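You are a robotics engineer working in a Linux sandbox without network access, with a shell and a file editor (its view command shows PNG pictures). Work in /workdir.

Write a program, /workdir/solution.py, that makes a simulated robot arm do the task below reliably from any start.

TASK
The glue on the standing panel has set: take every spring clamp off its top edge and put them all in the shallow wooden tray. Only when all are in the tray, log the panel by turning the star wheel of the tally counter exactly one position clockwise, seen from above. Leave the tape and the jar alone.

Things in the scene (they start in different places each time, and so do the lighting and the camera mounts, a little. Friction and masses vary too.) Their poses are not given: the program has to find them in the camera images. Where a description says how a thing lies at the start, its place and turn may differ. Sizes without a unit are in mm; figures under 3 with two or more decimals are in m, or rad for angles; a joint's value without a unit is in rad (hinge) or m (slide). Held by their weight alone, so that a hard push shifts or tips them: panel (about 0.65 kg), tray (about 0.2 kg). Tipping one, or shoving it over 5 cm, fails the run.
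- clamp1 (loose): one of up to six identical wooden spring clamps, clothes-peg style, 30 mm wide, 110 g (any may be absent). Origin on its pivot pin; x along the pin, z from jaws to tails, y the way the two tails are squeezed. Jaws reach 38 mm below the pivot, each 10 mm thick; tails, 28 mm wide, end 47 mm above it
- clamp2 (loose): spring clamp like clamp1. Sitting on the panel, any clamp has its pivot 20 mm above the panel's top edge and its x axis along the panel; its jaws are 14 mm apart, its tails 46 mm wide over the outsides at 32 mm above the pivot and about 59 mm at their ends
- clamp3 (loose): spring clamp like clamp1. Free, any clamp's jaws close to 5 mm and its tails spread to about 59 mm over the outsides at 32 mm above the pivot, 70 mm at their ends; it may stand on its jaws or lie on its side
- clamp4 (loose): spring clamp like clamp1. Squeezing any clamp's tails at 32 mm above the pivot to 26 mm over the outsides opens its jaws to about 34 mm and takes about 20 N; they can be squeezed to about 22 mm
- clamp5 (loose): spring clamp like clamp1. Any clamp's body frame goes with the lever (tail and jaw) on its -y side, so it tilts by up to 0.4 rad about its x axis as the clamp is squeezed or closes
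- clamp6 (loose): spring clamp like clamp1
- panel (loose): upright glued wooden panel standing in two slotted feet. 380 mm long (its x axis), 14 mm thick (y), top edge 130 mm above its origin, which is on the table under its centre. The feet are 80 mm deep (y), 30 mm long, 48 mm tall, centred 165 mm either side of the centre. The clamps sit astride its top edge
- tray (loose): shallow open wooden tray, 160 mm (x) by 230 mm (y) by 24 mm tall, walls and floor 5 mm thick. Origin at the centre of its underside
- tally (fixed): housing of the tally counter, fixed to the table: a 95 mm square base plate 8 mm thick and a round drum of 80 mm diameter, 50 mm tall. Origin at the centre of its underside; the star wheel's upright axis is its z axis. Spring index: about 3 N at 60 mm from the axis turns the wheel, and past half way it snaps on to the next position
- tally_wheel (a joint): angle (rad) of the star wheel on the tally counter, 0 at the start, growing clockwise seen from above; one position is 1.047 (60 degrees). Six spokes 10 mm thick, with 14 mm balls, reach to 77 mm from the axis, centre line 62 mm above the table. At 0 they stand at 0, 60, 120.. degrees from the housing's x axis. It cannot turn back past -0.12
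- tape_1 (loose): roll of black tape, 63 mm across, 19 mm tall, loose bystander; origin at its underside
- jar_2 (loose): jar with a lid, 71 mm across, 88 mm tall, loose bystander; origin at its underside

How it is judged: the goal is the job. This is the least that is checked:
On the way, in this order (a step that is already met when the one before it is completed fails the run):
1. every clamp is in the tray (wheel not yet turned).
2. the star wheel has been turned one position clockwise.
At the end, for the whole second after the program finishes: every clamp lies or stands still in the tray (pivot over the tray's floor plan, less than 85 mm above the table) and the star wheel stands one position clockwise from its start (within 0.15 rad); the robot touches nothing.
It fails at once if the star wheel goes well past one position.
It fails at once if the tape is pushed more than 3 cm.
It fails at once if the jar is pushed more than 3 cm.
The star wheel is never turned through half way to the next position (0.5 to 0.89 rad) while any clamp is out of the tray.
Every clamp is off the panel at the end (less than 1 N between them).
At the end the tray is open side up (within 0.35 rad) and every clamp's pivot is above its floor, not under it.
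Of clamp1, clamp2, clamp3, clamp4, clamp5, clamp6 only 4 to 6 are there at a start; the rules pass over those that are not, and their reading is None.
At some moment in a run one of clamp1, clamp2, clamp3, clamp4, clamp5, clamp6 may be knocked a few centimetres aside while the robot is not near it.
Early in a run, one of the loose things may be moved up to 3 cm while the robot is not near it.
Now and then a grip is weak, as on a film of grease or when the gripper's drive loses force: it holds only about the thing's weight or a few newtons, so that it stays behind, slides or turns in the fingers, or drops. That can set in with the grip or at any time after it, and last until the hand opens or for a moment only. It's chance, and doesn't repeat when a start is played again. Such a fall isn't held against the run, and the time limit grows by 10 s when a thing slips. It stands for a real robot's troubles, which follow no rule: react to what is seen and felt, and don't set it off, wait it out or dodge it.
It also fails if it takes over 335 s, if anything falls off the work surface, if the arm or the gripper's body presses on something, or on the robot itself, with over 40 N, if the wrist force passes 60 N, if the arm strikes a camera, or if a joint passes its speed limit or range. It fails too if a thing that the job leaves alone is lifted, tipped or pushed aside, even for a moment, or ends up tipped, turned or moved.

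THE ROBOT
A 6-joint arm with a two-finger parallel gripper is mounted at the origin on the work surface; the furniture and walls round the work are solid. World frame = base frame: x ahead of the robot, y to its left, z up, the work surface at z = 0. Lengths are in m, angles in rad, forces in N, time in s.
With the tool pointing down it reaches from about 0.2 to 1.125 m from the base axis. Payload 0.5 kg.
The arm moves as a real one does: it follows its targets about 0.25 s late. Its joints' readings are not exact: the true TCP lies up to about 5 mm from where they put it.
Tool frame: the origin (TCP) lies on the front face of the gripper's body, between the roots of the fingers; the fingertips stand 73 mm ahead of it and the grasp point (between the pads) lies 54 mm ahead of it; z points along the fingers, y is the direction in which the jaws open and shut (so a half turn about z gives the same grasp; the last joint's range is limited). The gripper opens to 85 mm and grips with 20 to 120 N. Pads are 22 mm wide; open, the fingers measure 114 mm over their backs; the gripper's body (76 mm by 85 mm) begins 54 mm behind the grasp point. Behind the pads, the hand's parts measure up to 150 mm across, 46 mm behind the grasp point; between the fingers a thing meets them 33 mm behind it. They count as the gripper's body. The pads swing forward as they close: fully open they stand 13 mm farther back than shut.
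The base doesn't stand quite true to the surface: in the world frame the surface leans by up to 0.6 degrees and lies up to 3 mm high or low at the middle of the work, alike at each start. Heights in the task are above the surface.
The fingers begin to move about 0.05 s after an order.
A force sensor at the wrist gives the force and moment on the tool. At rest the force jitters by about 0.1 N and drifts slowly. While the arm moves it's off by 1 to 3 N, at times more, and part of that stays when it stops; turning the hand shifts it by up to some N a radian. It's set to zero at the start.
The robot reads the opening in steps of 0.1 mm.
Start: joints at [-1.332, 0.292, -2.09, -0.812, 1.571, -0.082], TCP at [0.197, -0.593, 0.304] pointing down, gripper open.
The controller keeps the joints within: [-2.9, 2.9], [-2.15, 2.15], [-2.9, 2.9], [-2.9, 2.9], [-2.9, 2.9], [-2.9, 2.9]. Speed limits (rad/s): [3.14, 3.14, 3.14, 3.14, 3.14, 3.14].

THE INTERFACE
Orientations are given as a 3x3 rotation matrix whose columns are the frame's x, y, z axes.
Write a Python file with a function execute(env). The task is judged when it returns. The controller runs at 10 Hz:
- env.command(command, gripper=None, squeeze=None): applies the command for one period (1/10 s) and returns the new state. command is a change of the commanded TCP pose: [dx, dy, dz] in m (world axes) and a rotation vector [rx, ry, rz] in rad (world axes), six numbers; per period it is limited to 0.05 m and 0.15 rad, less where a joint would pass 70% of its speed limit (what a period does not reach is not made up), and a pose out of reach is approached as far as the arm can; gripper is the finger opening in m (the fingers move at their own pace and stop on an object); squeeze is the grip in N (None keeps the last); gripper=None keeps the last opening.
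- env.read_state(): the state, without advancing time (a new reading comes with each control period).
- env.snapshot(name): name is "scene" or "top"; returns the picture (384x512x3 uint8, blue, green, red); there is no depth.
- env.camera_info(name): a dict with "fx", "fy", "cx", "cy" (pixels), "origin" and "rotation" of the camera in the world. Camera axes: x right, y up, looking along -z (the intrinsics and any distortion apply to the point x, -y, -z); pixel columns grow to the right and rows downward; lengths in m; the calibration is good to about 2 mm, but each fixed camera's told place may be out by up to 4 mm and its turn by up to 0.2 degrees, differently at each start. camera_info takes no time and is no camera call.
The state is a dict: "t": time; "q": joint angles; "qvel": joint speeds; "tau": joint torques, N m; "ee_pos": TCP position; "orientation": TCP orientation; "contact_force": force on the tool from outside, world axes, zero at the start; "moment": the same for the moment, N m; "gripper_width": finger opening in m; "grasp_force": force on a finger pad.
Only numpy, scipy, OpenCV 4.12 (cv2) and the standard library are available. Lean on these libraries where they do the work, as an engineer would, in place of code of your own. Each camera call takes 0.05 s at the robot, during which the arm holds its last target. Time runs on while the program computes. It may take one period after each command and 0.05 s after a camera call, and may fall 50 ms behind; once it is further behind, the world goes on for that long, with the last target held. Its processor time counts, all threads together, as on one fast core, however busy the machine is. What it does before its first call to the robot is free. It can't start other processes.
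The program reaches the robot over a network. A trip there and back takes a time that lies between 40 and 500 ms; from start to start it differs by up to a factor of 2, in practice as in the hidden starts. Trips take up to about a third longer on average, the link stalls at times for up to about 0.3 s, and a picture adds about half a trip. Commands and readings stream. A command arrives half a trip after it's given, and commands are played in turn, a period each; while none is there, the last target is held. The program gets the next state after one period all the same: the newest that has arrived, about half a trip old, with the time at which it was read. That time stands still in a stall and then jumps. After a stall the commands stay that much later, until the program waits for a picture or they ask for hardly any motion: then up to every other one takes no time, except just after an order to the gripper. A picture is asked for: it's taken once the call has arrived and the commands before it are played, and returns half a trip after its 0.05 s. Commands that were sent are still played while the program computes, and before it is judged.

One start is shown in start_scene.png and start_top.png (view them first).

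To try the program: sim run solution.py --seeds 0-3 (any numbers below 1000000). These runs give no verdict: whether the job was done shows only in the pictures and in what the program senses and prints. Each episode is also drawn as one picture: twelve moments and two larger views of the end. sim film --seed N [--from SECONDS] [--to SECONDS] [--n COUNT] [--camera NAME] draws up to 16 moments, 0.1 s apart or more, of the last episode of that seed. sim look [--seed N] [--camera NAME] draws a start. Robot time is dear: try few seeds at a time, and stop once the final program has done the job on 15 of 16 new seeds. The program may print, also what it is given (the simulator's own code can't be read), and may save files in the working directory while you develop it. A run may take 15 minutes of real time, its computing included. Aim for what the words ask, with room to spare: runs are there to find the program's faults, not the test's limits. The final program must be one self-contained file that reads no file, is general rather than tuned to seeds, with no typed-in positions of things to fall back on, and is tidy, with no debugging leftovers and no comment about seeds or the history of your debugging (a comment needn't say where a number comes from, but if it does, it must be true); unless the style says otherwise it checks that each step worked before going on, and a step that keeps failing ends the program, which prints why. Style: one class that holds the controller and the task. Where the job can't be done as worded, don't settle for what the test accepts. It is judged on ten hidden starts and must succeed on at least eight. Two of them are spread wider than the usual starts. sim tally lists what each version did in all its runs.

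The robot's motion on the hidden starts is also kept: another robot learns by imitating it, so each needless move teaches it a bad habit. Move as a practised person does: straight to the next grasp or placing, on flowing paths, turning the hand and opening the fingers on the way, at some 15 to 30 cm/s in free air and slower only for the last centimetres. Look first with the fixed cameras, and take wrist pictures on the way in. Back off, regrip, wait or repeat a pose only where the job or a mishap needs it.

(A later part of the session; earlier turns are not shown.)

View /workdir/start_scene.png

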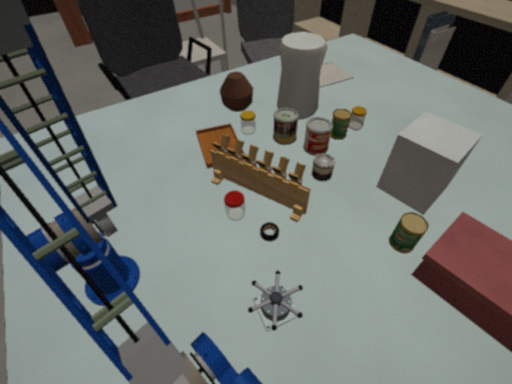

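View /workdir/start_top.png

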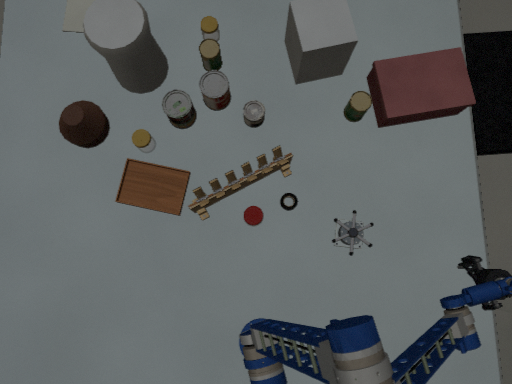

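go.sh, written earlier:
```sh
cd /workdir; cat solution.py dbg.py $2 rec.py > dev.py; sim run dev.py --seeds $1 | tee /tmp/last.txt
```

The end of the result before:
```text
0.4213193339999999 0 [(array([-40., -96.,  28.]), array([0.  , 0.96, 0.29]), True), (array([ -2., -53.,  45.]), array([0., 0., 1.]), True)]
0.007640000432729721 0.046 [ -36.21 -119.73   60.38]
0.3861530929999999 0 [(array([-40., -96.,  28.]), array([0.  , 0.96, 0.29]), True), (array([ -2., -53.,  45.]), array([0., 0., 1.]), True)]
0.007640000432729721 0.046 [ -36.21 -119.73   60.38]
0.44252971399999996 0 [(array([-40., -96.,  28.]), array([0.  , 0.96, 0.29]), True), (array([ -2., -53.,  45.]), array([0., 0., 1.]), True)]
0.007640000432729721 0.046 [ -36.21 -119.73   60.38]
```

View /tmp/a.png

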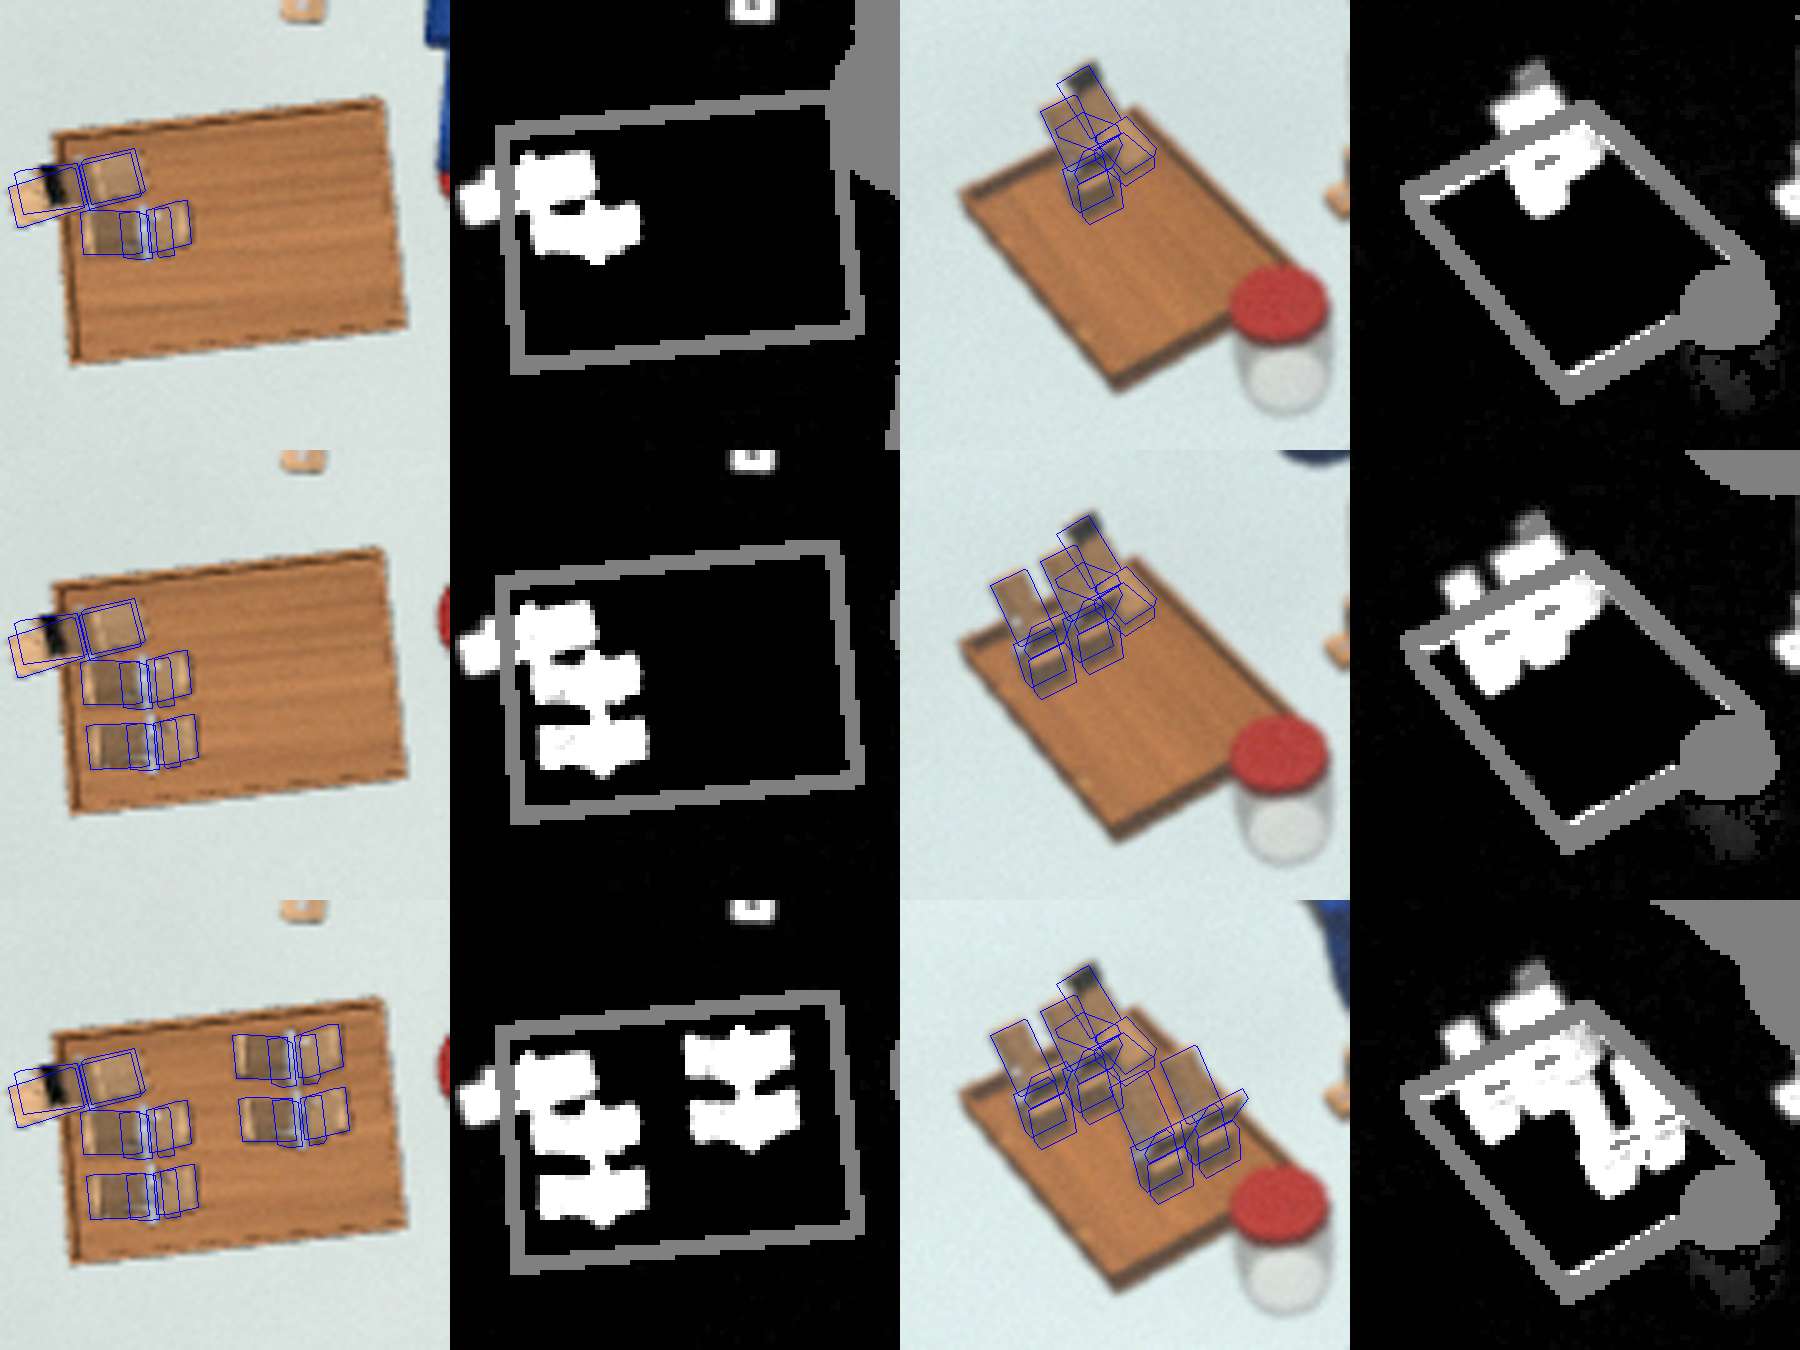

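```bash
cd /workdir; bash go.sh 13 d2.py | grep -v "stray grasp"; cp /tmp/ends.png /tmp/a.png; bash go.sh 16-23
```

View /tmp/ends.png

View /tmp/a.png

```text
seed 13: ran (69.73 s, 2.32 s of it while the program computed)
  peaks (forces smoothed over 0.04 s; joint_speed as a share of its limit): {'wrist_N': 4.75, 'joint_speed': 0.25}
  printed:
    REC b18039
    0.3  panel [649.7 -83.   68.8] tray [451.9 394.4 165.8] miss 0 seated [-88.  31.  81. 140.]
    FORCED DROP carry 0 step 2
    6.5 lost [619.1 177.8 281.2]
    the clamp slipped from the fingers
      explain
    7.5  miss 0 seated [-88.  31.  81.] *[-391, 272, 23]R[0.  1.  0.3]
    9.8  miss 0 seated [-88.  31.] [-391, 272, 23]R[0.  1.  0.3]
    FORCED DROP carry 1 step 2
    11.4 lost [612.8 124.3 264.5]
    the clamp slipped from the fingers
      explain
    12.4  miss 0 seated [-88.  31.] *[-396, 273, 23]R[0.  1.  0.3] *[-365, 351, 23]R[0.  1.  0.3]
    14.7  miss 0 seated [-88.] *[-396, 273, 23]R[0.  1.  0.3] [-365, 351, 23]R[0.  1.  0.3]
    22.9  miss 0 seated [-88.] [-396, 273, 23]R[0.  1.  0.3] *[-2, -51, 45]
    FORCED DROP carry 3 step 4
    25.0 lost [589.3 145.4 206. ]
    the clamp slipped from the fingers
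      explain
    25.9  miss 0 seated [-88.] *[-396, 273, 23]R[0.  1.  0.3] *[-2, -51, 45] *[-377, 342, 23]R[0.  1.  0.3]
    28.8  miss 0 seated [-88.] [-396, 273, 23]R[0.  1.  0.3] *[-2, -51, 45]
    33.3  miss 0 seated [-88.] *[-398, 274, 23]R[0.  1.  0.3] *[-2, -51, 45] [-40, 60, 28]R[0.  1.  0.3]
    38.0  miss 0 seated [] *[-398, 274, 23]R[0.  1.  0.3] *[-2, -51, 45] *[-39, 63, 28]R[0.  1.  0.3]
      explain
    50.6  miss 0 seated [] *[-2, -51, 45] [-39, 63, 28]R[0.  1.  0.3] *[49, -95, 28]R[0.  1.  0.3]
      explain
    55.4  miss 0 seated [] *[-2, -51, 45] [-39, 63, 28]R[0.  1.  0.3] *[49, -106, 28]R[0.  1.  0.3] [20, 60, 28]R[0.  1.  0.3]
    58.2  miss 0 seated [] [-2, -51, 45] *[-39, 63, 28]R[0.  1.  0.3] *[19, 34, 28]R[0.  1.  0.3]
    61.0  miss 0 seated [] [-2, -51, 45] *[-39, 63, 28]R[0.  1.  0.3] [19, 34, 28]R[0.  1.  0.3] [50, -20, 28]R[0.  1.  0.3]
    65.7  miss 0 seated [] *[-2, -51, 45] *[-39, 63, 28]R[0.  1.  0.3] *[20, 40, 28]R[0.  1.  0.3] *[48, -23, 28]R[0.  1.  0.3]
      wheel -0.01 misses [ 2. -2.]
    68.4  miss 0 seated [] *[-2, -51, 45] *[-39, 63, 28]R[0.  1.  0.3] *[20, 40, 28]R[0.  1.  0.3] *[48, -23, 28]R[0.  1.  0.3]
    done: 4 clamps in the tray, wheel turned one position
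seed 13 drawn, picture: /workdir/pics/film_40_13.png
1 run
seed 16: ran (55.23 s, 0.32 s of it while the program computed)
  peaks (forces smoothed over 0.04 s; joint_speed as a share of its limit): {'wrist_N': 3.89, 'joint_speed': 0.22}
  printed:
    REC 8ef2f3
    0.3  panel [611.4 -51.2  89.1] tray [426.2 298.2 190.2] miss 0 seated [-139.  -87.  -30.   27.   84.  142.]
    3.1  tray [419.2 280.2 190.2] miss 0 seated [-139.  -87.  -30.   27.   84.  142.]
    51.2  miss 0 seated [] *[8, -49, 45] *[48, -60, 45] *[-46, -53, 45] *[47, 52, 45] *[1, 52, 45] *[-46, 52, 45]
      wheel -0.00 misses [-7.  -4.  -7.  -1.  -7.  -1.5 -8.  -1.5 -8.  -1.5 -7.  -1.5]
    53.8  miss 0 seated [] *[7, -50, 45] *[48, -60, 45] *[-46, -53, 45] *[47, 52, 45] *[1, 52, 45] *[-47, 52, 45]
    done: 6 clamps in the tray, wheel turned one position
seed 17: ran (62.13 s, 6.0 s of it while the program computed)
  peaks (forces smoothed over 0.04 s; joint_speed as a share of its limit): {'wrist_N': 4.1, 'joint_speed': 0.26}
  printed:
    REC cabe9b
    0.3  panel [670.2 -30.9  64.3] tray [ 377.4 -358.   183.3] miss 0 seated [-137.  -84.  -30.   32.   83.]
      explain
    11.2  miss 0 seated [-30.  32.  83.] *[4, 53, 45]
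      explain
    19.1  miss 1 seated [32. 83.] *[30, 54, 35]R[-0.3  0.9  0.4]
    23.1  miss 1 seated [32. 83.] [30, 54, 35]R[-0.3  0.9  0.4] [-46, 52, 45]
      explain
    25.0  miss 1 seated [32. 83.] [30, 54, 35]R[-0.3  0.9  0.4] *[-42, 55, 45]
      looked from aside
      explain
    28.1  miss 1 seated [83.] *[25, 55, 41]R[-0.3  0.8  0.5] *[-43, 54, 45]
      explain
    32.6  miss 1 seated [83.] [25, 55, 41]R[-0.3  0.8  0.5] [46, -52, 45] *[-45, 55, 48]
      explain
    34.8  miss 1 seated [83.] *[26, 54, 41]R[-0.3  0.8  0.5] *[50, -52, 45] *[-43, 54, 45]
      looked from aside
      explain
    38.2  miss 1 seated [] *[-21, 52, 35]R[-0.3  0.9  0.2] *[50, -52, 45] *[53, 54, 45]
    42.4  miss 2 seated [] [-21, 52, 35]R[-0.3  0.9  0.2] [50, -52, 45] [0, -52, 45]
      explain
    44.1  miss 2 seated [] [50, -52, 45] [0, -52, 45] *[26, 57, 41]R[-0.3  0.8  0.5]
      looked from aside
      explain
    46.1  miss 2 seated [] *[27, 55, 39]R[-0.3  0.8  0.5] *[30, -52, 40]R[-0.2  0.9  0.4] *[-44, 54, 45]
      looked from aside
      explain
    49.7  miss 2 seated [] *[-22, 52, 35]R[-0.3  0.9  0.2] *[27, -54, 28]R[0.  1.  0.3] *[52, 54, 45]
      looked from aside
      explain
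    54.7  miss 2 seated [] *[-22, 54, 38]R[-0.3  0.8  0.5] *[35, -57, 38]R[-0.9 -0.3 -0.2] *[53, 54, 45]
      looked from aside
    a clamp last seen in the tray shows nowhere outside it: taken to lie among the others
      explain
    57.0  miss 0 seated [] *[-21, 54, 38]R[-0.3  0.8  0.5] *[27, -53, 28]R[0.  1.  0.3] *[54, 54, 45]
      wheel -0.02 misses 
      explain
    60.3  miss 0 seated [] *[-21, 54, 38]R[-0.3  0.9  0.4] *[27, -53, 28]R[0.  1.  0.3] *[53, 54, 45]
    done: 3 clamps in the tray, wheel turned one position
seed 18: ran (51.96 s, 0.25 s of it while the program computed)
  peaks (forces smoothed over 0.04 s; joint_speed as a share of its limit): {'wrist_N': 3.17, 'joint_speed': 0.38}
  printed:
    REC 5db6cf
    0.3  panel [580.5 128.5 108.9] tray [ 578.8 -196.7  182. ] miss 0 seated [-137.  -83.  -28.   24.   83.  142.]
    47.8  miss 0 seated [] *[8, 46, 45] *[47, 52, 45] *[-48, 52, 45] *[47, -50, 45] *[1, -49, 45] *[-45, -50, 45]
      wheel 0.02 misses [-7.   6.  -6.   6.  -5.5  6.  -7.   4.  -7.5  4.  -8.   4. ]
    50.6  miss 0 seated [] *[8, 46, 45] *[47, 52, 45] *[-47, 52, 45] *[47, -50, 45] *[1, -49, 45] *[-46, -50, 45]
    done: 6 clamps in the tray, wheel turned one position
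seed 19: ran (50.22 s, 0.27 s of it while the program computed)
  peaks (forces smoothed over 0.04 s; joint_speed as a share of its limit): {'wrist_N': 4.05, 'joint_speed': 0.26}
  printed:
    REC 0d3d1e
    0.3  panel [524.3  64.9  79. ] tray [ 366.8 -345.6  181.1] miss 0 seated [-86. -32.  27.  84. 141.]
    46.1  miss 0 seated [] *[4, 53, 45] *[49, 51, 45] *[-46, 53, 45] *[45, -53, 45] *[-1, -53, 45]
      wheel -0.01 misses [-4.   0.  -4.   1.  -4.  -0.5 -3.   1.  -3.   1.5]
    48.8  miss 0 seated [] *[4, 52, 45] *[49, 50, 45] *[-46, 53, 45] *[45, -53, 45] *[-1, -53, 45]
    done: 5 clamps in the tray, wheel turned one position
seed 20: ran (45.2 s, 0.33 s of it while the program computed)
  peaks (forces smoothed over 0.04 s; joint_speed as a share of its limit): {'wrist_N': 3.31, 'joint_speed': 0.23}
  printed:
    REC 4494bf
    0.3  panel [563.9  -0.   84.7] tray [ 442.6 -359.   194.1] miss 0 seated [-144.  -88.  -28.   29.   81.]
    4.0  tray [ 441.6 -381.5  194.2] miss 0 seated [-144.  -88.  -27.   29.   81.]
    41.1  miss 0 seated [] *[1, 58, 45] *[46, 52, 45] *[-46, 53, 45] *[46, -54, 45] *[0, -53, 45]
      wheel 0.02 misses [ 1. -5.  1. -5.  1. -6.  0. -4.  1. -4.]
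    43.8  miss 0 seated [] *[1, 58, 45] *[46, 52, 45] *[-46, 53, 45] *[46, -54, 45] *[0, -54, 45]
    done: 5 clamps in the tray, wheel turned one position
seed 21: ran (38.19 s, 0.23 s of it while the program computed)
  peaks (forces smoothed over 0.04 s; joint_speed as a share of its limit): {'wrist_N': 3.81, 'joint_speed': 0.38}
  printed:
    REC 290292
    0.3  panel [632.   46.1  92.5] tray [ 485.2 -270.5  169. ] miss 0 seated [-87. -28.  27.  81.]
    34.1  miss 0 seated [] *[2, 48, 45] *[45, 52, 45] *[-46, 54, 45] *[46, -51, 45]
      wheel -0.01 misses [-1.   5.   0.   5.  -0.5  3.  -0.5  4. ]
    36.9  miss 0 seated [] *[2, 48, 45] *[45, 52, 45] *[-46, 54, 45] *[46, -51, 45]
    done: 4 clamps in the tray, wheel turned one position
seed 22: ran (45.67 s, 0.27 s of it while the program computed)
  peaks (forces smoothed over 0.04 s; joint_speed as a share of its limit): {'wrist_N': 4.27, 'joint_speed': 0.24}
  printed:
    REC e164a7
    0.3  panel [659.5 -36.8  92.6] tray [ 383.3 -306.7  189.7] miss 0 seated [-142.  -88.   27.   84.  141.]
    8.1  tray [ 400.3 -318.2  189.9] miss 0 seated [-87.  27.  84. 141.] [15, 38, 45]
    41.6  miss 0 seated [] *[20, 42, 45] *[-46, 52, 45] *[45, -53, 45] *[-1, -53, 45] *[-46, -52, 45]
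      wheel -0.02 misses [-4.  -5.  -4.  -5.  -3.  -4.  -3.  -5.  -3.5 -5. ]
    44.3  miss 0 seated [] *[20, 42, 45] *[-46, 52, 45] *[45, -53, 45] *[-1, -53, 45] *[-46, -52, 45]
    done: 5 clamps in the tray, wheel turned one position
seed 23: ran (53.09 s, 0.43 s of it while the program computed)
  peaks (forces smoothed over 0.04 s; joint_speed as a share of its limit): {'wrist_N': 3.78, 'joint_speed': 0.38}
  printed:
    REC 77d906
    0.3  panel [615.7 -48.2  67.9] tray [538.7 254.2 171.5] miss 0 seated [-142.  -84.  -28.   22.   84.  141.]
    34.3  miss 0 seated [-142.] *[-5, -45, 45] *[53, -36, 45] *[-49, -52, 45] *[48, 52, 45]
    48.9  miss 0 seated [] *[-5, -45, 45] *[53, -36, 45] *[-49, -52, 45] *[49, 52, 45] *[3, 52, 45] *[-44, 52, 45]
      wheel 0.02 misses [ 4.  -8.   3.  -7.   4.5 -7.5  2.  -7.5  0.5 -7.5  1.  -7.5]
    51.7  miss 0 seated [] *[-5, -45, 45] *[52, -36, 45] *[-49, -52, 45] *[48, 52, 45] *[3, 52, 45] *[-44, 52, 45]
    done: 6 clamps in the tray, wheel turned one position
seed 16 drawn, picture: /workdir/pics/film_48_16.png
seed 17 drawn, picture: /workdir/pics/film_48_17.png
seed 18 drawn, picture: /workdir/pics/film_48_18.png
seed 19 drawn, picture: /workdir/pics/film_48_19.png
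seed 20 drawn, picture: /workdir/pics/film_48_20.png
seed 21 drawn, picture: /workdir/pics/film_48_21.png
seed 22 drawn, picture: /workdir/pics/film_48_22.png
seed 23 drawn, picture: /workdir/pics/film_48_23.png
8 run
```

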